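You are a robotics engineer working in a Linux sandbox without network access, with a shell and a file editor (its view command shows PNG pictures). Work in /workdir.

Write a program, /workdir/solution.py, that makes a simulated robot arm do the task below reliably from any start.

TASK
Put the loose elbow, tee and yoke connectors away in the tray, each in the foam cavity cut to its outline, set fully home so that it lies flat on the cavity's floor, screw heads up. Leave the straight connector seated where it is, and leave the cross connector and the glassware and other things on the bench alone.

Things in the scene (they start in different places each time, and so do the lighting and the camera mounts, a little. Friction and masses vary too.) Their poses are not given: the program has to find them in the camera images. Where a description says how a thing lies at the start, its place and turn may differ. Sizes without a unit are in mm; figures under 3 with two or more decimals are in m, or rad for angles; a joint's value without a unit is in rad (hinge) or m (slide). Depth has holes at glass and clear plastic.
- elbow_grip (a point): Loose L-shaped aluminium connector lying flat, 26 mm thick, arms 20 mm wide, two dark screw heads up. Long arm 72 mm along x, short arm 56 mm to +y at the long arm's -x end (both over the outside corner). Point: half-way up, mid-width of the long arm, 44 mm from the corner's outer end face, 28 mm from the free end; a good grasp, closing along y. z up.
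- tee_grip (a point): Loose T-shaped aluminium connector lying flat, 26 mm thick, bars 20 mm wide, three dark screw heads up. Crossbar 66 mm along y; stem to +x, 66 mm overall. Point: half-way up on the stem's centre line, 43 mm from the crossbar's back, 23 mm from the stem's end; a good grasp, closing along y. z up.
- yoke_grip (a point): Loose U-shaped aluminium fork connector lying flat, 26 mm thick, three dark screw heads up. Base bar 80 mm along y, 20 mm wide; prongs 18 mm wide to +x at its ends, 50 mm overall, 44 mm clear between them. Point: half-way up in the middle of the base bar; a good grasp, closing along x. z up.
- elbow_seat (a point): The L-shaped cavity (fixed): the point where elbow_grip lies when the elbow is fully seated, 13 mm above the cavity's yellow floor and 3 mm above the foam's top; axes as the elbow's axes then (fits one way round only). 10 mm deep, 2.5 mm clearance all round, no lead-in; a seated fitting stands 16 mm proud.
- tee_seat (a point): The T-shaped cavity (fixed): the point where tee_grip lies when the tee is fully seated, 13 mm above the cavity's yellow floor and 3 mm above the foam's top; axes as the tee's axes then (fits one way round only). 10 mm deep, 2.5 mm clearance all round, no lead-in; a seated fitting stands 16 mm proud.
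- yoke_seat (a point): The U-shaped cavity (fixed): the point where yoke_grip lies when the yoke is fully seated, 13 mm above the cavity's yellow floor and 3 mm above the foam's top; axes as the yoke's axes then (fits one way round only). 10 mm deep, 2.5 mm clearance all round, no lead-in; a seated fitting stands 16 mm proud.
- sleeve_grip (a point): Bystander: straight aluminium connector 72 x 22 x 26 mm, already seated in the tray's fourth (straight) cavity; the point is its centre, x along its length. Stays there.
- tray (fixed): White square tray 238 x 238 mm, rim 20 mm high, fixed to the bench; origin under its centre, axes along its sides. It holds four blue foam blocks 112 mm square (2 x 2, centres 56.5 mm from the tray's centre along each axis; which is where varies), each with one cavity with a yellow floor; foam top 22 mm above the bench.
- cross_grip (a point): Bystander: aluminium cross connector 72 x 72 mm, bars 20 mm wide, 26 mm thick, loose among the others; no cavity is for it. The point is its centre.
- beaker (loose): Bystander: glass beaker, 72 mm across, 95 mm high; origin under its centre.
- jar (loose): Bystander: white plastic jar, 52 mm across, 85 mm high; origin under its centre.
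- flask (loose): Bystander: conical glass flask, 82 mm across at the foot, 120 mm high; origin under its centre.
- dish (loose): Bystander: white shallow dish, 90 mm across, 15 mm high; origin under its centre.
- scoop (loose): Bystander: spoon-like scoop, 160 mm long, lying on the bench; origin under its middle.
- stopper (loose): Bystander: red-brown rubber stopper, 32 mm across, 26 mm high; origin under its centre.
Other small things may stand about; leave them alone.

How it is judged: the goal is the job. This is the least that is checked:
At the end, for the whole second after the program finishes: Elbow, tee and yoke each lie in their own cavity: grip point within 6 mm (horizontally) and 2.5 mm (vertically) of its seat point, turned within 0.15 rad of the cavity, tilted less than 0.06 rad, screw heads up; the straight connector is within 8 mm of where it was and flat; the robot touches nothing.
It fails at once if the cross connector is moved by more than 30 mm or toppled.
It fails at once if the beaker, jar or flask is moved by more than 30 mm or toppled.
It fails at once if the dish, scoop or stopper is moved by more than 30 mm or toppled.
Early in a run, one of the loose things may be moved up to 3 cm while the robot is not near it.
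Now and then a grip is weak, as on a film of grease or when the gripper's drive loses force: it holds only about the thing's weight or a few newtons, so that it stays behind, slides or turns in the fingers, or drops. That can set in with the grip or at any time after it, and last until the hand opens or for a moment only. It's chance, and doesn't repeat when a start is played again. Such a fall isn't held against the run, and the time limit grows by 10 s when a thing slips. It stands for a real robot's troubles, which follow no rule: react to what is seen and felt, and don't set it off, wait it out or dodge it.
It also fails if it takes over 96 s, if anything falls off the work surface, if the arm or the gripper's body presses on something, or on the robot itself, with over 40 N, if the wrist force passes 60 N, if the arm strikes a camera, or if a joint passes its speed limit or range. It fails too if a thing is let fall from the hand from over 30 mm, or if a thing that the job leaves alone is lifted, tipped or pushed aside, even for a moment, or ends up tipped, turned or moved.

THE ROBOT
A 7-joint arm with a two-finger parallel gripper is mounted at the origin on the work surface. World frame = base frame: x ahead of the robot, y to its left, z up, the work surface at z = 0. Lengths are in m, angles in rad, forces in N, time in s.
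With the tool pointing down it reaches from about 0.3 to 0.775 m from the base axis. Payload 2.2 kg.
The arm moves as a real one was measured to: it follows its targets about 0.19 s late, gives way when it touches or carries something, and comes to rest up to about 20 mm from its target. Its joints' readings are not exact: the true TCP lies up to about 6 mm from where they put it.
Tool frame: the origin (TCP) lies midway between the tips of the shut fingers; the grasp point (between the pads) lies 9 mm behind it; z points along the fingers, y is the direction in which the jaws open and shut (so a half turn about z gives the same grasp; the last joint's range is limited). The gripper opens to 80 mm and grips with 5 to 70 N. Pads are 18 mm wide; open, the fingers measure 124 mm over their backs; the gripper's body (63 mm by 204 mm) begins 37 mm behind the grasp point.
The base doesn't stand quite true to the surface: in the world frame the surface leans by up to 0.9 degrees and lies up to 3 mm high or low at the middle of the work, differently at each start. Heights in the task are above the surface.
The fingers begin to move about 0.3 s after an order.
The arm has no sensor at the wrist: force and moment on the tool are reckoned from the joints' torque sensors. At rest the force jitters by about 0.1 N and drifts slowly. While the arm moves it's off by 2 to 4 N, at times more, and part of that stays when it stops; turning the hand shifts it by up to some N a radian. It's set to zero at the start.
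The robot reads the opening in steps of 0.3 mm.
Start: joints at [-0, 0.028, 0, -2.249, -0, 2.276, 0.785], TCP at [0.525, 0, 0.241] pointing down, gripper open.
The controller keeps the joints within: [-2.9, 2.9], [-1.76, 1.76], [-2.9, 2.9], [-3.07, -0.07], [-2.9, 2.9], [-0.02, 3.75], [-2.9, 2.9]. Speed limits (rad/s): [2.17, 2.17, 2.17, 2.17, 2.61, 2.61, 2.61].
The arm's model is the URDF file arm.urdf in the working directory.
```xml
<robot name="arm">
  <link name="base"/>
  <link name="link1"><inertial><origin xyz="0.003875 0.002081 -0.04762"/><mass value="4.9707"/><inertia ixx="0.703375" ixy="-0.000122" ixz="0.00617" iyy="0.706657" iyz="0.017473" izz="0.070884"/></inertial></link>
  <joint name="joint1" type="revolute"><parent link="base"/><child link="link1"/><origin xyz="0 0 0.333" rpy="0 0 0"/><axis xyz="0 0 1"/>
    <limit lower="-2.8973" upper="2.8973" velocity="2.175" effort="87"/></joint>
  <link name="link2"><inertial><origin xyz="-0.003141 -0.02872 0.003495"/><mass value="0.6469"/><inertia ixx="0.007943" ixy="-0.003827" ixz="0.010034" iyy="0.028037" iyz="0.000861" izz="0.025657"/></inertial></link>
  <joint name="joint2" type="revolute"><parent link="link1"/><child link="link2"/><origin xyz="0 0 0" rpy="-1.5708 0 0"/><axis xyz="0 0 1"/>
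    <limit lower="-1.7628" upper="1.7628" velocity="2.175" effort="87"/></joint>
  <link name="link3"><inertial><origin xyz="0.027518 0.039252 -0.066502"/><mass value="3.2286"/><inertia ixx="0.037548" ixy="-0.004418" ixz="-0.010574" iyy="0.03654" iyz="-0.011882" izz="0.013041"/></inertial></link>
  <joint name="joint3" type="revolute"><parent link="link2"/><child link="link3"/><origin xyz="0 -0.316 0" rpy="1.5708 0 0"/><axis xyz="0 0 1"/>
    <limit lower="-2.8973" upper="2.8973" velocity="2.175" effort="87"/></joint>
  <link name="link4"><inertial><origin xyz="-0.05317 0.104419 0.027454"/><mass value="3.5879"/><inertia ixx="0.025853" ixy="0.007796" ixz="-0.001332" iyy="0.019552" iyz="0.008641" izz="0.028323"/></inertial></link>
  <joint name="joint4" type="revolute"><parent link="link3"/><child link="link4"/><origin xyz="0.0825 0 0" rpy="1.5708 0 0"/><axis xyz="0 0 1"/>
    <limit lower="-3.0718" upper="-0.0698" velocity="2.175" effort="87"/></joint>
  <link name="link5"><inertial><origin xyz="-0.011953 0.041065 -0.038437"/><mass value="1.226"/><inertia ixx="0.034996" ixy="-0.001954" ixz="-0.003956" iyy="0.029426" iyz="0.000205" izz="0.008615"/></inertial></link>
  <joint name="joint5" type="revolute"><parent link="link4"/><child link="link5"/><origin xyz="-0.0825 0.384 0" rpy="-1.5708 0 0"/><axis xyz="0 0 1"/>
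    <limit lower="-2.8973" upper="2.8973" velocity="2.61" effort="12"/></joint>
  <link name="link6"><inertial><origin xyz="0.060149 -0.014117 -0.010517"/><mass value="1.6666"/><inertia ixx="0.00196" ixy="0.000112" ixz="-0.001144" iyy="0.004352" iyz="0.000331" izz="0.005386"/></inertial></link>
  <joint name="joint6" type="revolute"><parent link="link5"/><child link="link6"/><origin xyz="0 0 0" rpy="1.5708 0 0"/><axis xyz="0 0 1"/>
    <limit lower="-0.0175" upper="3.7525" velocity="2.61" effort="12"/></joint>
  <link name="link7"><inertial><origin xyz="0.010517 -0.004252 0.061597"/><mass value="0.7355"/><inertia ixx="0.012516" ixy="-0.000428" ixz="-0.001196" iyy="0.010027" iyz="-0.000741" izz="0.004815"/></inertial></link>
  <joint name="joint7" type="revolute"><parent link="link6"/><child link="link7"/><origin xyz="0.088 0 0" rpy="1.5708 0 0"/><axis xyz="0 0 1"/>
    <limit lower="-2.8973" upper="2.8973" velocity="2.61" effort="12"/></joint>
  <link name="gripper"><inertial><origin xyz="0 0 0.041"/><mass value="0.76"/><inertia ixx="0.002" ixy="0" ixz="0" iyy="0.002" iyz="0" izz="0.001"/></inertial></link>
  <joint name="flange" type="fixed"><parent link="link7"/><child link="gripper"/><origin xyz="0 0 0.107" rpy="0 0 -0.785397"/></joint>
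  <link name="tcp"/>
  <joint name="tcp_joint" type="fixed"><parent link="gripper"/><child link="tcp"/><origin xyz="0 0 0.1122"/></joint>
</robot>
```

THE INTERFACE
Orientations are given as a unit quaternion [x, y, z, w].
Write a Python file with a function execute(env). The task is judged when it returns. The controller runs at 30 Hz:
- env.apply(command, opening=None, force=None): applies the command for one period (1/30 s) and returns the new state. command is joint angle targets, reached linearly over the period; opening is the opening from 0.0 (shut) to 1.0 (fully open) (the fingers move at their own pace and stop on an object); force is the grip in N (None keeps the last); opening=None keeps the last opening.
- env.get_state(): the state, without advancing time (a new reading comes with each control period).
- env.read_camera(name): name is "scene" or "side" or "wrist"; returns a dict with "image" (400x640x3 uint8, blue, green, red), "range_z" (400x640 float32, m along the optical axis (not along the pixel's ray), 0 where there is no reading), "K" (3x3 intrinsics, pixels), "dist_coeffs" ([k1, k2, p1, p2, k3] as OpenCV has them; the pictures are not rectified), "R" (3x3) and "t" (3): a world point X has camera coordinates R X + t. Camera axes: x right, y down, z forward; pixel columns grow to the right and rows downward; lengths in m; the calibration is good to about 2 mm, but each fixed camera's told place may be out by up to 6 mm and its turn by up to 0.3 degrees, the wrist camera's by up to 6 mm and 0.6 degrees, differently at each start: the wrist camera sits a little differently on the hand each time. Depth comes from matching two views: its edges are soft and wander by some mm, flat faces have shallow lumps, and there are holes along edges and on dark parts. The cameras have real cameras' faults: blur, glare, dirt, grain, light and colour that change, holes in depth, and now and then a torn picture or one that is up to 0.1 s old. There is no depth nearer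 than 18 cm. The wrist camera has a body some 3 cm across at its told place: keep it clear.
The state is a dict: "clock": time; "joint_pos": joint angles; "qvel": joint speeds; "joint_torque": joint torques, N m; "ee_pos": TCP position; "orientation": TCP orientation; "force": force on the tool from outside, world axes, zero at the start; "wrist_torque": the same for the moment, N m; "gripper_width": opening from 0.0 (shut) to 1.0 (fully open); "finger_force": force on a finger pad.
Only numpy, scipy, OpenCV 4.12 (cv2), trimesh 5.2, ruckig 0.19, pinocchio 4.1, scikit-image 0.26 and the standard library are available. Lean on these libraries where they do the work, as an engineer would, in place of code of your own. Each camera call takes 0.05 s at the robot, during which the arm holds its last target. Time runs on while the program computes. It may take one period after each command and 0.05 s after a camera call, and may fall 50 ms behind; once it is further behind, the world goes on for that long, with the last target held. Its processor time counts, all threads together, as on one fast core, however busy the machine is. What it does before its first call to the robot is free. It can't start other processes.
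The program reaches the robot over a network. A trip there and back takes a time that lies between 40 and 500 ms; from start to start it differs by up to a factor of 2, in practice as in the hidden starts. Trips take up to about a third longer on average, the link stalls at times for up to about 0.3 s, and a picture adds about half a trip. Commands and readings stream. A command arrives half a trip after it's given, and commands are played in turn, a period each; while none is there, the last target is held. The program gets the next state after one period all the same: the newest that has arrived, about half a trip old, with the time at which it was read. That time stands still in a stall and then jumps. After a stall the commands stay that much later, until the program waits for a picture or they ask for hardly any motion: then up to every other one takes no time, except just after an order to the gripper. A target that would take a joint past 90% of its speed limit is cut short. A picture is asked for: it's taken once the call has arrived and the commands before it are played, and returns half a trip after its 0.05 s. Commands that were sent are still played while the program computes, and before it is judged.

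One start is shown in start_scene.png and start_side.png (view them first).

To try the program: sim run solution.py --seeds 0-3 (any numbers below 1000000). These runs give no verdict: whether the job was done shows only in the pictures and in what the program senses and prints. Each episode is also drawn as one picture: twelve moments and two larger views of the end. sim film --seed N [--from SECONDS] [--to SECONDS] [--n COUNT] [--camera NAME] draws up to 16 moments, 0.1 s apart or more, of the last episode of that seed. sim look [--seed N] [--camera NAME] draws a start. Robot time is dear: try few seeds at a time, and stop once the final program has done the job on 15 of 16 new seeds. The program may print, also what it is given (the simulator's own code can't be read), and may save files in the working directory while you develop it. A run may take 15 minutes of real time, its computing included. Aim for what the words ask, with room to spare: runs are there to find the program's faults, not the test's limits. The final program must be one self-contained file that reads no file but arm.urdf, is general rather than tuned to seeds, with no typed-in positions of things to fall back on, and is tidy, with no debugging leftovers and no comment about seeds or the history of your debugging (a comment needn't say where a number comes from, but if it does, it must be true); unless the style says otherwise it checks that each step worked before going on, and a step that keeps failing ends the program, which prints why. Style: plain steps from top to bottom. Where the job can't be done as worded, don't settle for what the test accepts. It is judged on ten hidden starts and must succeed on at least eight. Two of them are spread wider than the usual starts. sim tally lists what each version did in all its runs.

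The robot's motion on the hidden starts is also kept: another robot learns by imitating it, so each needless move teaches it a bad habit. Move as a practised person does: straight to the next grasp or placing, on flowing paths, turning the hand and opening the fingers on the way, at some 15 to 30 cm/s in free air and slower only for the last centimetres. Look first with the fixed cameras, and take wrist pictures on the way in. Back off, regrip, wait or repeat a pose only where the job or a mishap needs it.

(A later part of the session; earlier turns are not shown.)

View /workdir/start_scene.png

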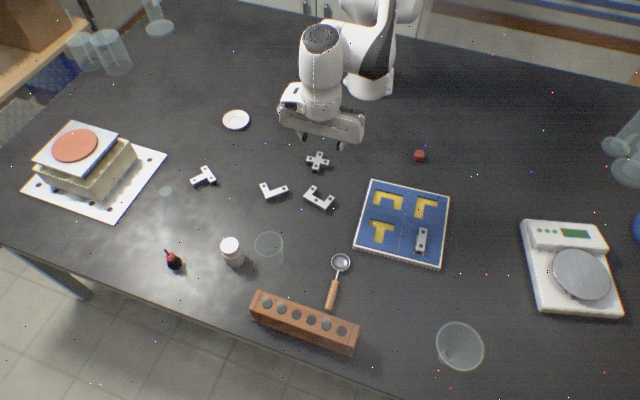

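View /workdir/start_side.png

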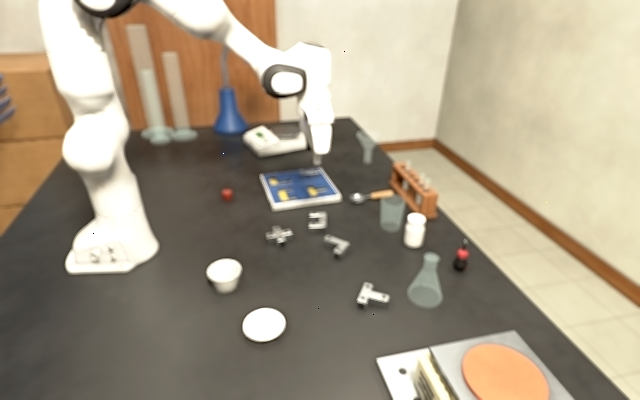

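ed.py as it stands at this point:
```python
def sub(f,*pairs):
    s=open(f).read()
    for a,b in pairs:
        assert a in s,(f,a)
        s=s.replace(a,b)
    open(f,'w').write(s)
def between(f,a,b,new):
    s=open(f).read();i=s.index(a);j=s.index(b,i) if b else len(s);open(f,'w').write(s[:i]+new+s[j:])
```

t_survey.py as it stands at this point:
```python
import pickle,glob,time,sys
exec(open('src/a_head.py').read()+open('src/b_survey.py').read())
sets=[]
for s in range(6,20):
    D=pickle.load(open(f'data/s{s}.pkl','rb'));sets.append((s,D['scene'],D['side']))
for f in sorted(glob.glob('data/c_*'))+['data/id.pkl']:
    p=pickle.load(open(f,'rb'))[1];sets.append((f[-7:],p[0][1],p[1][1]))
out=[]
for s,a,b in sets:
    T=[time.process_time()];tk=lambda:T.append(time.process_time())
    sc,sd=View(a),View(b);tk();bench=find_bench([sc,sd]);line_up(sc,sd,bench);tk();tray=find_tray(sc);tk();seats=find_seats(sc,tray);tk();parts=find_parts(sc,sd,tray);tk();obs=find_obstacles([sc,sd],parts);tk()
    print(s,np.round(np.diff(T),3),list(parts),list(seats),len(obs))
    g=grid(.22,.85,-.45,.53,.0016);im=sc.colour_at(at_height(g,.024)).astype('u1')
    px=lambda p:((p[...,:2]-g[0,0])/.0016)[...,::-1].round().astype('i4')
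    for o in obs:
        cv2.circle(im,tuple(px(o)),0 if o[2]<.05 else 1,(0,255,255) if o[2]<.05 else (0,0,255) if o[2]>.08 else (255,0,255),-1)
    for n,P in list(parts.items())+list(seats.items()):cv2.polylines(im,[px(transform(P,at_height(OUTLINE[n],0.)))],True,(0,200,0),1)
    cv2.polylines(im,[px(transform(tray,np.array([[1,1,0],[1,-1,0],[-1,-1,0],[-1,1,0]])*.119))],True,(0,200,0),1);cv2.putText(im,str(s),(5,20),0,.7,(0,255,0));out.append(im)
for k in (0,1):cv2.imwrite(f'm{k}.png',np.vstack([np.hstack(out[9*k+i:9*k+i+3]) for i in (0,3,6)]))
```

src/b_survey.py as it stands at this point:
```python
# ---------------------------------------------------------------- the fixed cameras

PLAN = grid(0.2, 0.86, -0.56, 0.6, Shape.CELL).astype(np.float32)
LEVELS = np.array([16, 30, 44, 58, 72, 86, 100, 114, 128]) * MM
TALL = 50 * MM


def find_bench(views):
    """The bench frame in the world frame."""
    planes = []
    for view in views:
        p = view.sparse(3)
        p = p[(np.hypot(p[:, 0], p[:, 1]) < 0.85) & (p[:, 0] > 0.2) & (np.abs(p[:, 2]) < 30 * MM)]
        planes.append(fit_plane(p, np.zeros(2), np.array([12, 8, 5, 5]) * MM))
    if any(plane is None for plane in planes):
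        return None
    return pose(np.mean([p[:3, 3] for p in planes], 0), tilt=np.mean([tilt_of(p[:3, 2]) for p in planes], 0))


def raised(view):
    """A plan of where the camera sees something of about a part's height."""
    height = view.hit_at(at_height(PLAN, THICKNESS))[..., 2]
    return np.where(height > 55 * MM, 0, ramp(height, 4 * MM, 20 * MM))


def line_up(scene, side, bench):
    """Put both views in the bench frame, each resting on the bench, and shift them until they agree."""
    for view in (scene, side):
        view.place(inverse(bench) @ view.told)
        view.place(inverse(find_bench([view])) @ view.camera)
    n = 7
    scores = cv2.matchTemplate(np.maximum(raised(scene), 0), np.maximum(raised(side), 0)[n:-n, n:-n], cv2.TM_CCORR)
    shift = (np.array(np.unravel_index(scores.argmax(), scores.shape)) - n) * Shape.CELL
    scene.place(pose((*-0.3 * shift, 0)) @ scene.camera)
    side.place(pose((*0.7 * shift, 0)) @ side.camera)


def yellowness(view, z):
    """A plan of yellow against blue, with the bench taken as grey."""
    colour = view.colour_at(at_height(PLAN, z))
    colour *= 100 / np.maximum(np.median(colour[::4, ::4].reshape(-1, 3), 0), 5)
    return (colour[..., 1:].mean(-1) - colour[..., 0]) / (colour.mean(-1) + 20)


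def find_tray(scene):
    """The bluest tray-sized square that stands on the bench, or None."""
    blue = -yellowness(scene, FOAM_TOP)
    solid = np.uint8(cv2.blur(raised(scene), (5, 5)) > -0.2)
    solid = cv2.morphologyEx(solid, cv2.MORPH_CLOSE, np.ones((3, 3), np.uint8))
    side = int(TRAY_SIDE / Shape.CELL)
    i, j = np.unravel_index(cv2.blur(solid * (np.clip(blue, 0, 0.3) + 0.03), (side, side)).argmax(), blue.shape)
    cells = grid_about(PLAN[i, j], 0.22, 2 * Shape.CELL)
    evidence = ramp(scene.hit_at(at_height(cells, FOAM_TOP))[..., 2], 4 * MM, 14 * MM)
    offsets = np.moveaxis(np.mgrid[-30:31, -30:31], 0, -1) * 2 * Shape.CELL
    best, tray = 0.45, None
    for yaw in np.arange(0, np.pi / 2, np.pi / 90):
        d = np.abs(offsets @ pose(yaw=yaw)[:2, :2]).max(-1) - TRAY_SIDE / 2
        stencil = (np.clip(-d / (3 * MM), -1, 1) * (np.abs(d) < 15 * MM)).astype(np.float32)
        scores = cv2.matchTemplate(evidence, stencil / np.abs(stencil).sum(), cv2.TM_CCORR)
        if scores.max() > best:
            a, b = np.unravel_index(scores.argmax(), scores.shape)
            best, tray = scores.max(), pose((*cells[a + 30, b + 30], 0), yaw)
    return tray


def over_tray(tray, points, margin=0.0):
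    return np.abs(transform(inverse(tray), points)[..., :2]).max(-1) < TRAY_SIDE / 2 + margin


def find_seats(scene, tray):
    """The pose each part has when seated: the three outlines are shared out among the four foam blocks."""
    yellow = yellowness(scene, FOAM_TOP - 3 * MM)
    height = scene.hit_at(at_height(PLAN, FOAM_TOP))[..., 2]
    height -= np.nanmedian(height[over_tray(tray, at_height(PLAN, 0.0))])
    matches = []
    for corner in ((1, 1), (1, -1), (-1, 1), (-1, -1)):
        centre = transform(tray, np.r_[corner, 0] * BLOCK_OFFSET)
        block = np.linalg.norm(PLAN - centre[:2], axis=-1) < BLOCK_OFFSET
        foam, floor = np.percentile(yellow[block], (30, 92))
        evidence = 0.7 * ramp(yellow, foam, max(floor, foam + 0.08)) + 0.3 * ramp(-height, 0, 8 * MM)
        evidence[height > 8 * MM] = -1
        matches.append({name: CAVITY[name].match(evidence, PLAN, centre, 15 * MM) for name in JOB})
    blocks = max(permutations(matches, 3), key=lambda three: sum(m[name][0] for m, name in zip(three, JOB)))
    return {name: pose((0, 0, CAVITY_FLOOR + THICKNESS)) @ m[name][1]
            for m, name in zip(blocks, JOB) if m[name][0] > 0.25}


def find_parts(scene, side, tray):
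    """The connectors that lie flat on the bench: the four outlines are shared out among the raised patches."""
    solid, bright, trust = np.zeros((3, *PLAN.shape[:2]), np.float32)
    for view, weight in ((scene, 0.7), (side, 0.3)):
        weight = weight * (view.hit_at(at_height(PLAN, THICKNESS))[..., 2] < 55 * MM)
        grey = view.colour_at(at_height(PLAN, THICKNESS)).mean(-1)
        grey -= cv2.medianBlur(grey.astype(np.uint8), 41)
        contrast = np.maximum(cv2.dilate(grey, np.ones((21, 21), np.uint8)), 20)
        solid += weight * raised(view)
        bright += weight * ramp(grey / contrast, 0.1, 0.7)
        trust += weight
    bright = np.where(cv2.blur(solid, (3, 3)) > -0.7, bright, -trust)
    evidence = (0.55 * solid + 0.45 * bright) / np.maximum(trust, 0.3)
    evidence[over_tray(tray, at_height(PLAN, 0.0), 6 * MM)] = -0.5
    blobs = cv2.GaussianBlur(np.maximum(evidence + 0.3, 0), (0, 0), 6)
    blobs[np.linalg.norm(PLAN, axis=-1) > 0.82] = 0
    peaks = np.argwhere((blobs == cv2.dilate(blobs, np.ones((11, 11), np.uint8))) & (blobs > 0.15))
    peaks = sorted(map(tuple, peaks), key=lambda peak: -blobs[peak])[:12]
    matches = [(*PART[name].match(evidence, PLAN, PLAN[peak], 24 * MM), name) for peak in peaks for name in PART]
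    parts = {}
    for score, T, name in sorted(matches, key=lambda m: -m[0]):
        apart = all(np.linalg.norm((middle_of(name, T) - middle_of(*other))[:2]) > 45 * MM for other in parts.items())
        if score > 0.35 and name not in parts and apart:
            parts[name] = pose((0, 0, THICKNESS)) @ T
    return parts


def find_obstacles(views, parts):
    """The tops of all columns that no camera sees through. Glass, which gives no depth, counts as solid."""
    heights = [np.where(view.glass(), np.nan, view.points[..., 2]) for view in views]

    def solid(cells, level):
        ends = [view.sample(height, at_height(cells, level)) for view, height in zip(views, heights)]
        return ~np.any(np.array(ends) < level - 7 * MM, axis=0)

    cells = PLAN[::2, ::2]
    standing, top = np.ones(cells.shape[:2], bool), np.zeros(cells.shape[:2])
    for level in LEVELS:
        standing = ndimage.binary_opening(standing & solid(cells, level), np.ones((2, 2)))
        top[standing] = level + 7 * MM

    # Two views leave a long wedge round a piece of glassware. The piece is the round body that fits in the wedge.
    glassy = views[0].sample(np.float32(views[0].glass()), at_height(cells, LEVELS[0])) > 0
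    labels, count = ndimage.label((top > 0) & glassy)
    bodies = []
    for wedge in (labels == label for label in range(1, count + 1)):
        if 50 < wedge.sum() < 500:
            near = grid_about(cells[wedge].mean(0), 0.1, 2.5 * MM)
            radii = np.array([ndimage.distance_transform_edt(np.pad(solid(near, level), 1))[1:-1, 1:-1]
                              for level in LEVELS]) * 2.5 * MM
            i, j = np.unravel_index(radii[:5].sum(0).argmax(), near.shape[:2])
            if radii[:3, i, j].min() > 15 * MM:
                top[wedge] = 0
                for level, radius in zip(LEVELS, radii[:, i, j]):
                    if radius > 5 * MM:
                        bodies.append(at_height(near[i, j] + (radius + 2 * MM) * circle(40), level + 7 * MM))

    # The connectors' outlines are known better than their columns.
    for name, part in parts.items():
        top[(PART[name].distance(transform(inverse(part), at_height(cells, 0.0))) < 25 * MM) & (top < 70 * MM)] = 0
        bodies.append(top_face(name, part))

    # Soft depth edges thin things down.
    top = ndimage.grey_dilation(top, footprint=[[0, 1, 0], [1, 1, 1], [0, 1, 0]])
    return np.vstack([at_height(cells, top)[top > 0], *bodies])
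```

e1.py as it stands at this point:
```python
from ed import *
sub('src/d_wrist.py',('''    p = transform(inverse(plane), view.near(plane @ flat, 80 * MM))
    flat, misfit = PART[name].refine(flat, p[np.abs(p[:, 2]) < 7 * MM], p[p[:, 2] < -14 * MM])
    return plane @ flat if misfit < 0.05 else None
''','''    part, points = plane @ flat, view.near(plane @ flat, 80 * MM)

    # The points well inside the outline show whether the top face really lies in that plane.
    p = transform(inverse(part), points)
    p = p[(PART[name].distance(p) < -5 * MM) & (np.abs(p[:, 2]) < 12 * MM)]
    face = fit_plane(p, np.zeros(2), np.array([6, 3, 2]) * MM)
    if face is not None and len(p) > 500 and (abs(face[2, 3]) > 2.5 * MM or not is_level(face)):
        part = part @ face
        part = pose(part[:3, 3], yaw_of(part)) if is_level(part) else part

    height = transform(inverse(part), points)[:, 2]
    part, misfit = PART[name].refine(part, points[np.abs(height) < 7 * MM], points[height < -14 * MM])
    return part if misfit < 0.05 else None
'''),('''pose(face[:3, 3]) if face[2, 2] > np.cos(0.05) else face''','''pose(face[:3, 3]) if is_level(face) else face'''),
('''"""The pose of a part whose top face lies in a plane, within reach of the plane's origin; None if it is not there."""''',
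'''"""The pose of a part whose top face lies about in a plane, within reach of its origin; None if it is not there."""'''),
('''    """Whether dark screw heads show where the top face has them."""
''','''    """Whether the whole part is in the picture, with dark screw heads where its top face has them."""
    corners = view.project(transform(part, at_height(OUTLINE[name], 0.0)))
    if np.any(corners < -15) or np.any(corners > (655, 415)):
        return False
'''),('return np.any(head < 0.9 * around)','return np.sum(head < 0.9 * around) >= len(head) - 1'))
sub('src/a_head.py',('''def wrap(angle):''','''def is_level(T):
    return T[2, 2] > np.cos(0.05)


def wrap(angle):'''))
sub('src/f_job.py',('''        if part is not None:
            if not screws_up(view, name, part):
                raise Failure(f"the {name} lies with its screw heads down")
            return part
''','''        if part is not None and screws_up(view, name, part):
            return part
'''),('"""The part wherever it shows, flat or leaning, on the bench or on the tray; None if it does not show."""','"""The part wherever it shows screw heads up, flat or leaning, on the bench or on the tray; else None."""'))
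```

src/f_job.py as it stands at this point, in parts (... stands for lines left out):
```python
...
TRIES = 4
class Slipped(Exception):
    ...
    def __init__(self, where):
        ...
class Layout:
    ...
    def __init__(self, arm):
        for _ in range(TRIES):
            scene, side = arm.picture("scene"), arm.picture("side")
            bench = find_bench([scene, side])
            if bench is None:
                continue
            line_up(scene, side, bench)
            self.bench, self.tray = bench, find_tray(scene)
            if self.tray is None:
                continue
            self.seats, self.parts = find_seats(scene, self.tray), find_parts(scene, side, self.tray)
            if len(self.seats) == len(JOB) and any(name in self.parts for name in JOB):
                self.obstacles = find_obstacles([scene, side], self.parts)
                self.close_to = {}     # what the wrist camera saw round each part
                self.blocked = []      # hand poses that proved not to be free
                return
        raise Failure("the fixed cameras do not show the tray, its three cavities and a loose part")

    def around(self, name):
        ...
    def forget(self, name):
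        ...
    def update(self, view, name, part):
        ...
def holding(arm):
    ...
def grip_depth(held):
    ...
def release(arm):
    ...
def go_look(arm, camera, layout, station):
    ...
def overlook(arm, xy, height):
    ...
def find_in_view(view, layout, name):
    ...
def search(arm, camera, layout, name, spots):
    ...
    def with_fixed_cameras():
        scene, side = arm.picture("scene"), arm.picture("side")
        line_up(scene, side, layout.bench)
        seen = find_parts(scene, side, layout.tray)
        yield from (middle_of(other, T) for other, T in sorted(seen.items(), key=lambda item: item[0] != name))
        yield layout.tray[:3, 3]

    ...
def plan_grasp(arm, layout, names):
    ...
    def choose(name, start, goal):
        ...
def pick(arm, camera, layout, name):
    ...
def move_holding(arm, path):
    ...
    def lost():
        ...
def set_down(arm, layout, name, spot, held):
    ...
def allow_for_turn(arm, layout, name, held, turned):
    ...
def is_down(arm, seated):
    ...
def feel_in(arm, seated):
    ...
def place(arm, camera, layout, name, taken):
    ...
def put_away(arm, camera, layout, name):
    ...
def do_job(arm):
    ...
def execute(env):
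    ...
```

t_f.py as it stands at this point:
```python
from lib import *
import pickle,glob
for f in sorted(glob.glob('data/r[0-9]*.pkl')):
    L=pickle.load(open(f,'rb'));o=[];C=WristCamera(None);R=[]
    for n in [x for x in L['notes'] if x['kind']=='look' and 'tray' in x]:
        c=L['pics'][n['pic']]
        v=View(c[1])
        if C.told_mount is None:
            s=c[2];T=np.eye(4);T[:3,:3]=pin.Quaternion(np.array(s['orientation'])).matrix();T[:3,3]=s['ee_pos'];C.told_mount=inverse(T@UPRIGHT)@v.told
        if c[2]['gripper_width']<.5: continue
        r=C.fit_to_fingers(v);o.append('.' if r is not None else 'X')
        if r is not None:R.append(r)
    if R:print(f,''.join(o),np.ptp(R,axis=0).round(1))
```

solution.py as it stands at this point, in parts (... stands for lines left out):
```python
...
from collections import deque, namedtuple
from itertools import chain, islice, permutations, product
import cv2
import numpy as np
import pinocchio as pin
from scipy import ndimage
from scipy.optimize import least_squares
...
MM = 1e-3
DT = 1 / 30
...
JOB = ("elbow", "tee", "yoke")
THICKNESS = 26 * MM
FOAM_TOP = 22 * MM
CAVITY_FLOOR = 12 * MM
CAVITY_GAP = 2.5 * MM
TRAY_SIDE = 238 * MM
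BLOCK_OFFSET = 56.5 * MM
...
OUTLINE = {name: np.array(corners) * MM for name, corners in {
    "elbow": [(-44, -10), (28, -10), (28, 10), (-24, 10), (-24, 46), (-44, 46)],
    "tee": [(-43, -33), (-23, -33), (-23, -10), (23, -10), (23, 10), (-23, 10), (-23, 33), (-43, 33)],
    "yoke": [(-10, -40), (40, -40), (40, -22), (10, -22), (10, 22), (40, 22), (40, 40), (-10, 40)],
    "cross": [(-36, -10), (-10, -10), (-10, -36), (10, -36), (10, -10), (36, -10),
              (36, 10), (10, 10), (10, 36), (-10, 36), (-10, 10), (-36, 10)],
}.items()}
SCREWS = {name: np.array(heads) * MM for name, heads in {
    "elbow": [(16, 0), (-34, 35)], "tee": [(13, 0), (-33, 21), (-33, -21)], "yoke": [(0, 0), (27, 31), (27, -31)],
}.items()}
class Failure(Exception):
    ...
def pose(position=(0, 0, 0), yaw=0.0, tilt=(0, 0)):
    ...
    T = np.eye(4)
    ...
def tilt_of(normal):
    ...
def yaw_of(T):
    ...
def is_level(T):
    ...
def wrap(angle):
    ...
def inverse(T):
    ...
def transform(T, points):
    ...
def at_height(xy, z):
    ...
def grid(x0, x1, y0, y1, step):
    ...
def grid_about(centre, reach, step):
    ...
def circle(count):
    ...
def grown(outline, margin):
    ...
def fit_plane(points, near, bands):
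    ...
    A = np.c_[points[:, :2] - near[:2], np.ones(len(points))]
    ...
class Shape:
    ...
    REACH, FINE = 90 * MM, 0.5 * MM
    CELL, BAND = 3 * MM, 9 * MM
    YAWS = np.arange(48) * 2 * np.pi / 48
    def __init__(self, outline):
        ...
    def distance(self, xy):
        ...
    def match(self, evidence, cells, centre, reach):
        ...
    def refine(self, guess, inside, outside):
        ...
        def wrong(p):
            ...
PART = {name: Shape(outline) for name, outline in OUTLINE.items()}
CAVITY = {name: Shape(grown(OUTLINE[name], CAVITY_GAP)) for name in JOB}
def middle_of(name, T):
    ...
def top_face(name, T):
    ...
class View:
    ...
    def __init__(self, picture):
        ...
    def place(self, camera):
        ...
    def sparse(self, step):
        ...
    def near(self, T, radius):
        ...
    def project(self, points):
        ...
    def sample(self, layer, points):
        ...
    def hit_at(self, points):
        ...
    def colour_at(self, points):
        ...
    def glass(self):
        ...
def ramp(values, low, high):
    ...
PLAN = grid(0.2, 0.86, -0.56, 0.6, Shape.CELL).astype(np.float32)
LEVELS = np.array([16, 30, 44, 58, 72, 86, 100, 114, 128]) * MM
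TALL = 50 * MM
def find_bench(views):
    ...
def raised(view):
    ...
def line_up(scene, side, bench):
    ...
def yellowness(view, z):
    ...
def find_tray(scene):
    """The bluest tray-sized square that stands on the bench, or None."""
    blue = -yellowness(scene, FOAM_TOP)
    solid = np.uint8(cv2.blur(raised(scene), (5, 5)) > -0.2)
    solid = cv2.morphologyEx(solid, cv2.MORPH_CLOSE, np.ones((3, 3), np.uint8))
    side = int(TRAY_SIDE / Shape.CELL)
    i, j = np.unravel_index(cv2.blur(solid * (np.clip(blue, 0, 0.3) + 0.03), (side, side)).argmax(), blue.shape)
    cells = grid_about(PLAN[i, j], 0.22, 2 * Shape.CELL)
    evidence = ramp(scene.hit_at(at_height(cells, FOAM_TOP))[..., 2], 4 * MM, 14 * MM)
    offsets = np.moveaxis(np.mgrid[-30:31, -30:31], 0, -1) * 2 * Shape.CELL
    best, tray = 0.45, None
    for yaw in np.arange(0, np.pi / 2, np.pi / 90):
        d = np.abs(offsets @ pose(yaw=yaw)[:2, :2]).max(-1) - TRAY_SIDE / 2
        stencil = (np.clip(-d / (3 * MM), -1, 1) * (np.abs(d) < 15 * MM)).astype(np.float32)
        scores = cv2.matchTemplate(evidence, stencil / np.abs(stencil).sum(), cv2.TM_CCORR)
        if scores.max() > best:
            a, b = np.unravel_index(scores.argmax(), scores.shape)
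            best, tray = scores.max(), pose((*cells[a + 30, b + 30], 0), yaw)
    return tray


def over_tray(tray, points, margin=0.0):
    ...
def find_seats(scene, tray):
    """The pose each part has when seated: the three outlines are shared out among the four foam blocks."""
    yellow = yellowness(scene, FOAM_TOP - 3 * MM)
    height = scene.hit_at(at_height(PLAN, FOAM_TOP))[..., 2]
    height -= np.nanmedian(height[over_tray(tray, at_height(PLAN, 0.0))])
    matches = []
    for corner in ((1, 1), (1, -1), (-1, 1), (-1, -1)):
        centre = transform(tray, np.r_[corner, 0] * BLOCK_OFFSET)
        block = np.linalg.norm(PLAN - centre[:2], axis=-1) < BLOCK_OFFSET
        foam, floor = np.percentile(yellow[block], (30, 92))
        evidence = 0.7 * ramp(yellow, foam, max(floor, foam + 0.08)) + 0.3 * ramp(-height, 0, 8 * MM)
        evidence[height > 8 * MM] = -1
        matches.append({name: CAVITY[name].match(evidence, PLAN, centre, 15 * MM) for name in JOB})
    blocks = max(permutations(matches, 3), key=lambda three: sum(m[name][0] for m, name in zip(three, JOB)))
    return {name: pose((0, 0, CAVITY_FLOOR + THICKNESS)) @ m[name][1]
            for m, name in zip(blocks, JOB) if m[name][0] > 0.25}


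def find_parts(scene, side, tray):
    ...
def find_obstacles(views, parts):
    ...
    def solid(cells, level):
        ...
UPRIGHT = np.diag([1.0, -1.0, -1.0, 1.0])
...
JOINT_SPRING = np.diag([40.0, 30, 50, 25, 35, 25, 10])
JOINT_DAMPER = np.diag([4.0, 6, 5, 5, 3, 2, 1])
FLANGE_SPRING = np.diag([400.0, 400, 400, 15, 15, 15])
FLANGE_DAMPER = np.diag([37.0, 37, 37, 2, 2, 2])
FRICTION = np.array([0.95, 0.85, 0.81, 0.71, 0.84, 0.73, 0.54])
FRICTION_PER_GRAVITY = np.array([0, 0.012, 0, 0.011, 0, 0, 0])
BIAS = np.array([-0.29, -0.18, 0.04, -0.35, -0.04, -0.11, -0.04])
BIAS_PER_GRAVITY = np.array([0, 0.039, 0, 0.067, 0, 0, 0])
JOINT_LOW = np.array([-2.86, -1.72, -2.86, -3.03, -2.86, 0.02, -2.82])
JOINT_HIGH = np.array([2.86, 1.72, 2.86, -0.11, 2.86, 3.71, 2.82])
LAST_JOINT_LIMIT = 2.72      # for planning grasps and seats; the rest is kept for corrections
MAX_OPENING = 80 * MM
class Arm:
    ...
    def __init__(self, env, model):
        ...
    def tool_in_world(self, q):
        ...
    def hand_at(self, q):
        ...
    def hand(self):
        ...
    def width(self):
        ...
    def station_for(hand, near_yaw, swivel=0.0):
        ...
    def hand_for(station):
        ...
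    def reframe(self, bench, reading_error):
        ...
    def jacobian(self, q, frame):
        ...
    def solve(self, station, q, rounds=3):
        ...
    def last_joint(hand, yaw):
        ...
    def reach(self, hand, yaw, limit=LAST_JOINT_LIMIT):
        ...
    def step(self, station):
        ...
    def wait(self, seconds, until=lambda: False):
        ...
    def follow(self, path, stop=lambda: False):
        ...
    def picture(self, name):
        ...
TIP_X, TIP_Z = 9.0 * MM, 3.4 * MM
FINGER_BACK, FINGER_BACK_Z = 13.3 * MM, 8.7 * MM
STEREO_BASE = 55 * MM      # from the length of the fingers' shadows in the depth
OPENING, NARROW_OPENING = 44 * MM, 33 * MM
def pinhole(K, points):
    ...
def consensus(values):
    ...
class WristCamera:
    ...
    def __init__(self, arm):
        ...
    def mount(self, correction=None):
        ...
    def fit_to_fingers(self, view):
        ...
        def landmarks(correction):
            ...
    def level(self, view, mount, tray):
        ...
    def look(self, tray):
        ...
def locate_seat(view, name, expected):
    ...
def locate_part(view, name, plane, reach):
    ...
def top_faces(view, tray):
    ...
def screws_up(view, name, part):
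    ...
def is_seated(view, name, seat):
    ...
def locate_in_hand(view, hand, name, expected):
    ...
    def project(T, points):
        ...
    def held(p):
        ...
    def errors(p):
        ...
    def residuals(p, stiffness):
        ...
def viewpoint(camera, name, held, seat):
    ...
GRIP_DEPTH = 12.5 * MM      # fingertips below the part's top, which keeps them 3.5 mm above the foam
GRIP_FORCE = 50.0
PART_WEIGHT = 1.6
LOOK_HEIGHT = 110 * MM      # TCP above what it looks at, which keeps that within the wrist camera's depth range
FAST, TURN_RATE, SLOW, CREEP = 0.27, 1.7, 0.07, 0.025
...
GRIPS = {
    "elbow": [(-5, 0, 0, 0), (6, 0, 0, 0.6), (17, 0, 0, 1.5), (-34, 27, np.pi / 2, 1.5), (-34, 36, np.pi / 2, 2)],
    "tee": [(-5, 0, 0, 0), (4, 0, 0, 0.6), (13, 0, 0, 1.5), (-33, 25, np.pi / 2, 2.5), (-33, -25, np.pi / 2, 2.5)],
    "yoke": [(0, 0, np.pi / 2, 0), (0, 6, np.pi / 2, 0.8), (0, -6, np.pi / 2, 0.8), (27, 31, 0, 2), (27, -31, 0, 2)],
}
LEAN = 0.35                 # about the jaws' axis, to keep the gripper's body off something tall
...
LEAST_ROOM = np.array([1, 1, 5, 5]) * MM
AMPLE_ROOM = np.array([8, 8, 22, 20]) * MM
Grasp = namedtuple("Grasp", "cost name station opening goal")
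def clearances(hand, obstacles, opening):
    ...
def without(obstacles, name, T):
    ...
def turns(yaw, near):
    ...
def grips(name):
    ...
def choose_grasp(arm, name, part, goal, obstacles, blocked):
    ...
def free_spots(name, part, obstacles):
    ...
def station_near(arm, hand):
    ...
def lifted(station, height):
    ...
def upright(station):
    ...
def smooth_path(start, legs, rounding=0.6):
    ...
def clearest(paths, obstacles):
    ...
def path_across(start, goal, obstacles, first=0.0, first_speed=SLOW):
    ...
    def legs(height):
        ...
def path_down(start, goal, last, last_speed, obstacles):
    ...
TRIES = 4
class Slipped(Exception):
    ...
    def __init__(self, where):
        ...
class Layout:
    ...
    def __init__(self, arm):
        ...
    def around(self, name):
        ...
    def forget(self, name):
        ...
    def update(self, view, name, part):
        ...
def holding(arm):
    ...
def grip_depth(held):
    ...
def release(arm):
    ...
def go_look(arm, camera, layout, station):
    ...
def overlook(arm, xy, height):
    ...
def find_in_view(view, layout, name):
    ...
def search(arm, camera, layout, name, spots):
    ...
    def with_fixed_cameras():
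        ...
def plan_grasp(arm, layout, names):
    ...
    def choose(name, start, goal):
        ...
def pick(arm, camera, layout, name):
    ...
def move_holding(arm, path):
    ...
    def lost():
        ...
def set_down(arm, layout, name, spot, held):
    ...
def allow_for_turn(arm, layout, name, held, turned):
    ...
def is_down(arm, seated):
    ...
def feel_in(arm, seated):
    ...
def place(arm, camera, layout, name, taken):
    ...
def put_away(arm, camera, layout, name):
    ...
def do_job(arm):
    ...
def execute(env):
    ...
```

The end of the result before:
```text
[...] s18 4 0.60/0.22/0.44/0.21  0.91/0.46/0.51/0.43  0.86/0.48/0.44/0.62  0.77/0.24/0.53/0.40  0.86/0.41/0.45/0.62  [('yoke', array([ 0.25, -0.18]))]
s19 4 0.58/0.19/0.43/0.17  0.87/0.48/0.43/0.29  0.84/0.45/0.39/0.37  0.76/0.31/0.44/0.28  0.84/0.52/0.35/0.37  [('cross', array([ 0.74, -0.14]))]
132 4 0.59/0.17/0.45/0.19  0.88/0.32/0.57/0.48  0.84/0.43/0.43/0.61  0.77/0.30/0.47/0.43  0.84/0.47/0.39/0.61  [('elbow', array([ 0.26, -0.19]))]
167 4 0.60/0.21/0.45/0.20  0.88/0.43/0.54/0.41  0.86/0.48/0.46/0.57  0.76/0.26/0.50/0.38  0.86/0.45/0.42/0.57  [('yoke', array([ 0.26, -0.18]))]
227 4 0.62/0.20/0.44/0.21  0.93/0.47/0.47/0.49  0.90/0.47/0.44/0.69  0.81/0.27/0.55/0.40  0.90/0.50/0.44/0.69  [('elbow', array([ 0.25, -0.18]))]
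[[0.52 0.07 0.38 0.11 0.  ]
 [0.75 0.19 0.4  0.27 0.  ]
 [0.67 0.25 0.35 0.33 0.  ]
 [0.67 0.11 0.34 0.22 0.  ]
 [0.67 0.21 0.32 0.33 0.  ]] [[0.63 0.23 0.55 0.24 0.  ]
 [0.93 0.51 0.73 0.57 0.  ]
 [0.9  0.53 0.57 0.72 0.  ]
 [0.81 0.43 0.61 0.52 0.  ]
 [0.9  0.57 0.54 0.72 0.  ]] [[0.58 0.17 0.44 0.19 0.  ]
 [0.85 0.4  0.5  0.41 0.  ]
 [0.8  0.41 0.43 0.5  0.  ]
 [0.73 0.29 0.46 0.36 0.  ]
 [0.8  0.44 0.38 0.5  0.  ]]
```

```bash
cd /workdir && export OMP_NUM_THREADS=1 OPENBLAS_NUM_THREADS=1; cp lib.py lib_old.py; python - <<'E'
from ed import *
between('src/b_survey.py','def find_parts(','def find_obstacles(','''def part_evidence(views, tray):
    """A plan that is +1 where the bench has something bright of a part's height on it, and -1 where it has not."""
    evidence, trust = np.zeros((2, *PLAN.shape[:2]), np.float32)
    for view, weight in zip(views, (0.7, 0.3)):
        height = view.hit_at(at_height(PLAN, THICKNESS))[..., 2]
        solid = np.minimum(ramp(height, 8 * MM, 22 * MM), -ramp(height, 32 * MM, 42 * MM))
        grey = view.colour_at(at_height(PLAN, THICKNESS)).mean(-1)
        bench = np.float32(cv2.medianBlur(grey.astype(np.uint8), 41))
        contrast = np.maximum(cv2.dilate(grey - bench, np.ones((21, 21), np.uint8)), 20)
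        bright = np.where(cv2.blur(solid, (3, 3)) > -0.7, ramp((grey - bench) / contrast, 0.1, 0.7), -1)
        share = 0.3 * np.clip((200 - bench) / 70, 0, 1)      # brightness tells nothing where the bench glares
        weight = weight * (height < 55 * MM)
        evidence += weight * ((1 - share) * solid + share * bright)
        trust += weight
    evidence /= np.maximum(trust, 0.3)
    evidence[over_tray(tray, at_height(PLAN, 0.0), 6 * MM)] = -0.5
    return evidence


def match_parts(views, tray):
    """The (name, pose) of each outline that fits a raised patch on the bench, the best fit first."""
    evidence = part_evidence(views, tray)
    blobs = cv2.GaussianBlur(np.maximum(evidence + 0.3, 0), (0, 0), 6)
    blobs[np.linalg.norm(PLAN, axis=-1) > 0.82] = 0
    peaks = np.argwhere((blobs == cv2.dilate(blobs, np.ones((11, 11), np.uint8))) & (blobs > 0.15))
    peaks = sorted(map(tuple, peaks), key=lambda peak: -blobs[peak])[:12]
    cells = at_height(grid_about((0, 0), 60 * MM, Shape.CELL).reshape(-1, 2), 0.0)
    matches = []
    for name, shape in PART.items():
        distance = shape.distance(cells)
        core, surround = distance < -5 * MM, np.abs(distance - 8 * MM) < 3 * MM
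        for peak in peaks:
            score, T = shape.match(evidence, PLAN, PLAN[peak], 24 * MM)
            # A true part fills all of its outline and stands clear nearly all round.
            under = ndimage.map_coordinates(evidence, (transform(T, cells)[:, :2] - PLAN[0, 0]).T / Shape.CELL, order=1)
            score += 0.2 * (np.percentile(under[core], 10) - np.percentile(under[surround], 85))
            matches.append((score, name, pose((0, 0, THICKNESS)) @ T))
    return [(name, T) for score, name, T in sorted(matches, key=lambda match: -match[0]) if score > 0.35]


def find_parts(views, tray):
    """The connectors that lie flat on the bench: the four outlines are shared out among the raised patches."""
    parts = {}
    for name, T in match_parts(views, tray):
        apart = all(np.linalg.norm(middle_of(name, T) - middle_of(*other)) > 45 * MM for other in parts.items())
        if name not in parts and apart:
            parts[name] = T
    return parts


''')
sub('src/f_job.py',('find_parts(scene, side, self.tray)','find_parts([scene, side], self.tray)'),
('''        seen = find_parts(scene, side, layout.tray)
        yield from (middle_of(other, T) for other, T in sorted(seen.items(), key=lambda item: item[0] != name))
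''','''        yield from [middle_of(name, T) for other, T in match_parts([scene, side], layout.tray) if other == name][:4]
'''))
E
cat src/[a-f]_*.py > lib.py; awk 'length>120' lib.py
cat > t_m2.py <<'E'
import lib_old as O
from lib import *
import pickle,glob,time
sets=[]
for f in sorted(glob.glob('data/r[0-9]*.pkl')):
    p=pickle.load(open(f,'rb'))['pics'];sets.append((f[5:-4],p[0][1],p[1][1]))
    sets+=[(f[5:-4]+'b',p[i][1],p[i+1][1]) for i in range(2,len(p)) if p[i][0]=='scene']
for s in range(6,20):
    D=pickle.load(open(f'data/s{s}.pkl','rb'));sets.append((f's{s}',D['scene'],D['side']))
for s,a,b in sets:
    sc,sd=View(a),View(b);line_up(sc,sd,find_bench([sc,sd]));tray=find_tray(sc) if s[-1]!='b' else tray
    old=O.find_parts(sc,sd,tray);t=time.time();new=find_parts([sc,sd],tray);t=time.time()-t
    print(s,'%.2f'%t,*['%s %.0fmm %.2f;'%(n,np.linalg.norm(new[n][:3,3]-old[n][:3,3])*1e3,wrap(yaw_of(new[n])-yaw_of(old[n]))) if n in old else n for n in new], new['elbow'][:2,3].round(3) if '111' in s else '')
    yellow=None
E
python t_m2.py
```

```text
r10 0.05 elbow 3mm 0.13; cross 3mm -0.13; tee 0mm 0.00; yoke 3mm 0.00; 
r11 0.05 yoke 3mm 0.00; tee 0mm 0.00; cross 3mm 0.00; elbow 0mm 0.00; 
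r111 0.05 cross 0mm 0.00; yoke 0mm 0.00; elbow 503mm 3.01; tee 0mm 0.00; [ 0.644 -0.315]
r111b 0.04 cross 0mm 0.00; elbow 511mm 2.88; tee 592mm 0.26; [ 0.641 -0.321]
r12 0.06 tee 3mm 0.00; yoke 0mm 0.00; cross 0mm 0.00; elbow 0mm 0.00; 
r13 0.05 cross 0mm 0.00; tee 0mm 0.00; yoke 0mm 0.00; elbow 0mm 0.00; 
r14 0.05 tee 0mm 0.00; cross 4mm 0.00; yoke 0mm 0.00; elbow 3mm 0.00; 
r15 0.05 yoke 3mm 0.00; cross 0mm 0.00; elbow 4mm 0.00; tee 0mm 0.00; 
r16 0.05 tee 3mm 0.00; cross 0mm 0.00; yoke 3mm 0.00; elbow 4mm 0.00; 
r17 0.05 elbow 0mm 0.00; tee 4mm 0.00; cross 0mm 0.00; yoke 6mm 0.13; 
r19 0.05 yoke 0mm 0.00; cross 0mm 0.00; elbow 0mm 0.00; tee 0mm 0.00; 
r2 0.05 yoke 0mm 0.00; tee 0mm 0.00; cross 4mm 0.00; elbow 3mm 0.00; 
r20 0.05 tee 4mm 0.00; cross 0mm 0.00; elbow 4mm 0.00; yoke 0mm 0.00; 
r21 0.05 elbow 0mm 0.00; yoke 0mm 0.00; cross 0mm 0.00; tee 2mm -0.13; 
r22 0.05 tee 3mm 0.00; cross 0mm 0.00; yoke 0mm 0.00; elbow 0mm 0.00; 
r23 0.05 cross 0mm 0.00; tee 0mm 0.00; yoke 0mm 0.00; elbow 3mm 0.00; 
r24 0.05 cross 3mm 0.00; tee 0mm 0.00; yoke 0mm 0.00; elbow 3mm 0.00; 
r25 0.05 elbow 0mm 0.00; cross 0mm 0.00; tee 4mm 0.00; yoke 0mm 0.00; 
r26 0.05 elbow 0mm 0.00; yoke 0mm 0.00; tee 0mm 0.00; cross 0mm 0.00; 
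r27 0.05 elbow 3mm 0.00; cross 3mm 0.00; tee 3mm 0.00; yoke 0mm 0.00; 
r6 0.05 tee 3mm 0.00; cross 0mm 0.00; yoke 0mm 0.00; elbow 5mm 0.13; 
r7 0.05 cross 0mm 0.00; tee 0mm 0.00; elbow 0mm 0.00; yoke 3mm 0.00; 
r8 0.05 yoke 0mm 0.00; tee 3mm 0.00; cross 3mm 0.00; elbow 6mm 0.13; 
s6 0.05 tee 3mm 0.00; cross 0mm 0.00; yoke 0mm 0.00; elbow 3mm 0.00; 
s7 0.05 cross 0mm 0.00; tee 0mm 0.00; elbow 0mm 0.00; yoke 3mm 0.00; 
s8 0.05 tee 3mm 0.00; cross 0mm 0.00; elbow 3mm 0.00; yoke 0mm 0.00; 
s9 0.05 tee 0mm 0.00; cross 3mm 0.00; elbow 0mm 0.00; yoke 0mm 0.00; 
s10 0.05 yoke 0mm 0.00; cross 3mm 0.13; tee 0mm 0.00; elbow 4mm 0.00; 
s11 0.05 elbow 7mm -0.13; cross 4mm 0.00; tee 0mm 0.00; yoke 4mm 0.13; 
s12 0.05 tee 0mm 0.00; yoke 0mm 0.00; cross 0mm 0.00; elbow 4mm 0.00; 
s13 0.06 tee 0mm 0.00; cross 0mm 0.00; yoke 0mm 0.00; elbow 0mm 0.00; 
s14 0.05 cross 0mm 0.00; tee 0mm 0.00; yoke 0mm 0.00; elbow 0mm 0.00; 
s15 0.06 cross 3mm 0.00; elbow 0mm 0.00; yoke 0mm 0.00; tee 4mm 0.00; 
s16 0.05 tee 3mm 0.00; elbow 0mm 0.00; cross 0mm 0.00; yoke 3mm 0.00; 
s17 0.06 cross 0mm 0.00; elbow 0mm 0.00; tee 3mm 0.00; yoke 4mm 0.00; 
s18 0.05 cross 0mm 0.00; tee 0mm 0.00; yoke 0mm 0.00; elbow 3mm 0.13; 
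s19 0.05 yoke 0mm 0.00; cross 0mm 0.13; tee 0mm 0.00; elbow 4mm 0.00;
```

```bash
cd /workdir && export OMP_NUM_THREADS=1 OPENBLAS_NUM_THREADS=1; cat > t_s.py <<'E'
import pickle,glob,sys
src=open('lib.py').read().replace("    return {name: pose((0, 0, CAVITY_FLOOR + THICKNESS)) @ m[name][1]","    S=sorted((sum(m[name][0] for m, name in zip(three, JOB)) for three in permutations(matches,3)));print('min %.2f margin %.2f'%(min(m[name][0] for m,name in zip(blocks,JOB)),S[-1]-S[-2]),end=' | ')\n    return {name: pose((0, 0, CAVITY_FLOOR + THICKNESS)) @ m[name][1]").replace("    return tray\n","    print('tray %.2f'%best,end=' ');return tray\n")
exec(src)
for f in sorted(glob.glob('data/r[0-9]*.pkl')):
    p=pickle.load(open(f,'rb'))['pics'];sc,sd=View(p[0][1]),View(p[1][1]);line_up(sc,sd,find_bench([sc,sd]));print(f,end=' ');tray=find_tray(sc);find_seats(sc,tray)
    print('bright',np.percentile(sc.colour_at(at_height(PLAN,.022))[over_tray(tray,at_height(PLAN,0.),-.01)].min(-1),(50,80)))
E
python t_s.py; rm -f ff/look.txt; for s in $(seq 30 59); do sim look --seed $s --camera scene >> ff/look.txt; done; python -c "
import cv2,re,numpy as np
I=[cv2.putText(cv2.resize(cv2.imread(f),(384,240)),str(30+i),(5,230),0,.8,(0,255,0),2) for i,f in enumerate(re.findall(r'/workdir/\S+png',open('ff/look.txt').read()))]
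cv2.imwrite('m.png',np.vstack([np.hstack(I[k:k+5]) for k in range(0,30,5)]))"
```

View /workdir/m.png

```text
data/r10.pkl tray 0.84 min 0.68 margin 0.28 | bright [109. 120.]
data/r11.pkl tray 0.83 min 0.62 margin 0.24 | bright [83. 92.]
data/r111.pkl tray 0.85 min 0.64 margin 0.25 | bright [108. 119.]
data/r12.pkl tray 0.86 min 0.62 margin 0.25 | bright [108. 114.]
data/r13.pkl tray 0.83 min 0.67 margin 0.27 | bright [107. 120.]
data/r14.pkl tray 0.82 min 0.67 margin 0.29 | bright [ 99. 113.]
data/r15.pkl tray 0.82 min 0.66 margin 0.24 | bright [102. 111.]
data/r16.pkl tray 0.87 min 0.65 margin 0.26 | bright [84. 91.]
data/r17.pkl tray 0.84 min 0.65 margin 0.28 | bright [163. 185.]
data/r19.pkl tray 0.83 min 0.62 margin 0.26 | bright [87. 99.]
data/r2.pkl tray 0.84 min 0.67 margin 0.25 | bright [110. 123.]
data/r20.pkl tray 0.80 min 0.61 margin 0.25 | bright [ 96. 106.]
data/r21.pkl tray 0.83 min 0.64 margin 0.27 | bright [92. 99.]
data/r22.pkl tray 0.82 min 0.63 margin 0.24 | bright [111. 123.]
data/r23.pkl tray 0.87 min 0.64 margin 0.26 | bright [ 96. 110.]
data/r24.pkl tray 0.84 min 0.65 margin 0.25 | bright [132. 143.]
data/r25.pkl tray 0.84 min 0.65 margin 0.26 | bright [ 98. 106.]
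data/r26.pkl tray 0.82 min 0.63 margin 0.25 | bright [136. 164.]
data/r27.pkl tray 0.79 min 0.65 margin 0.27 | bright [175. 197.]
data/r6.pkl tray 0.79 min 0.60 margin 0.19 | bright [167. 196.]
data/r7.pkl tray 0.83 min 0.67 margin 0.25 | bright [106. 117.]
data/r8.pkl tray 0.85 min 0.65 margin 0.25 | bright [115. 132.]
```

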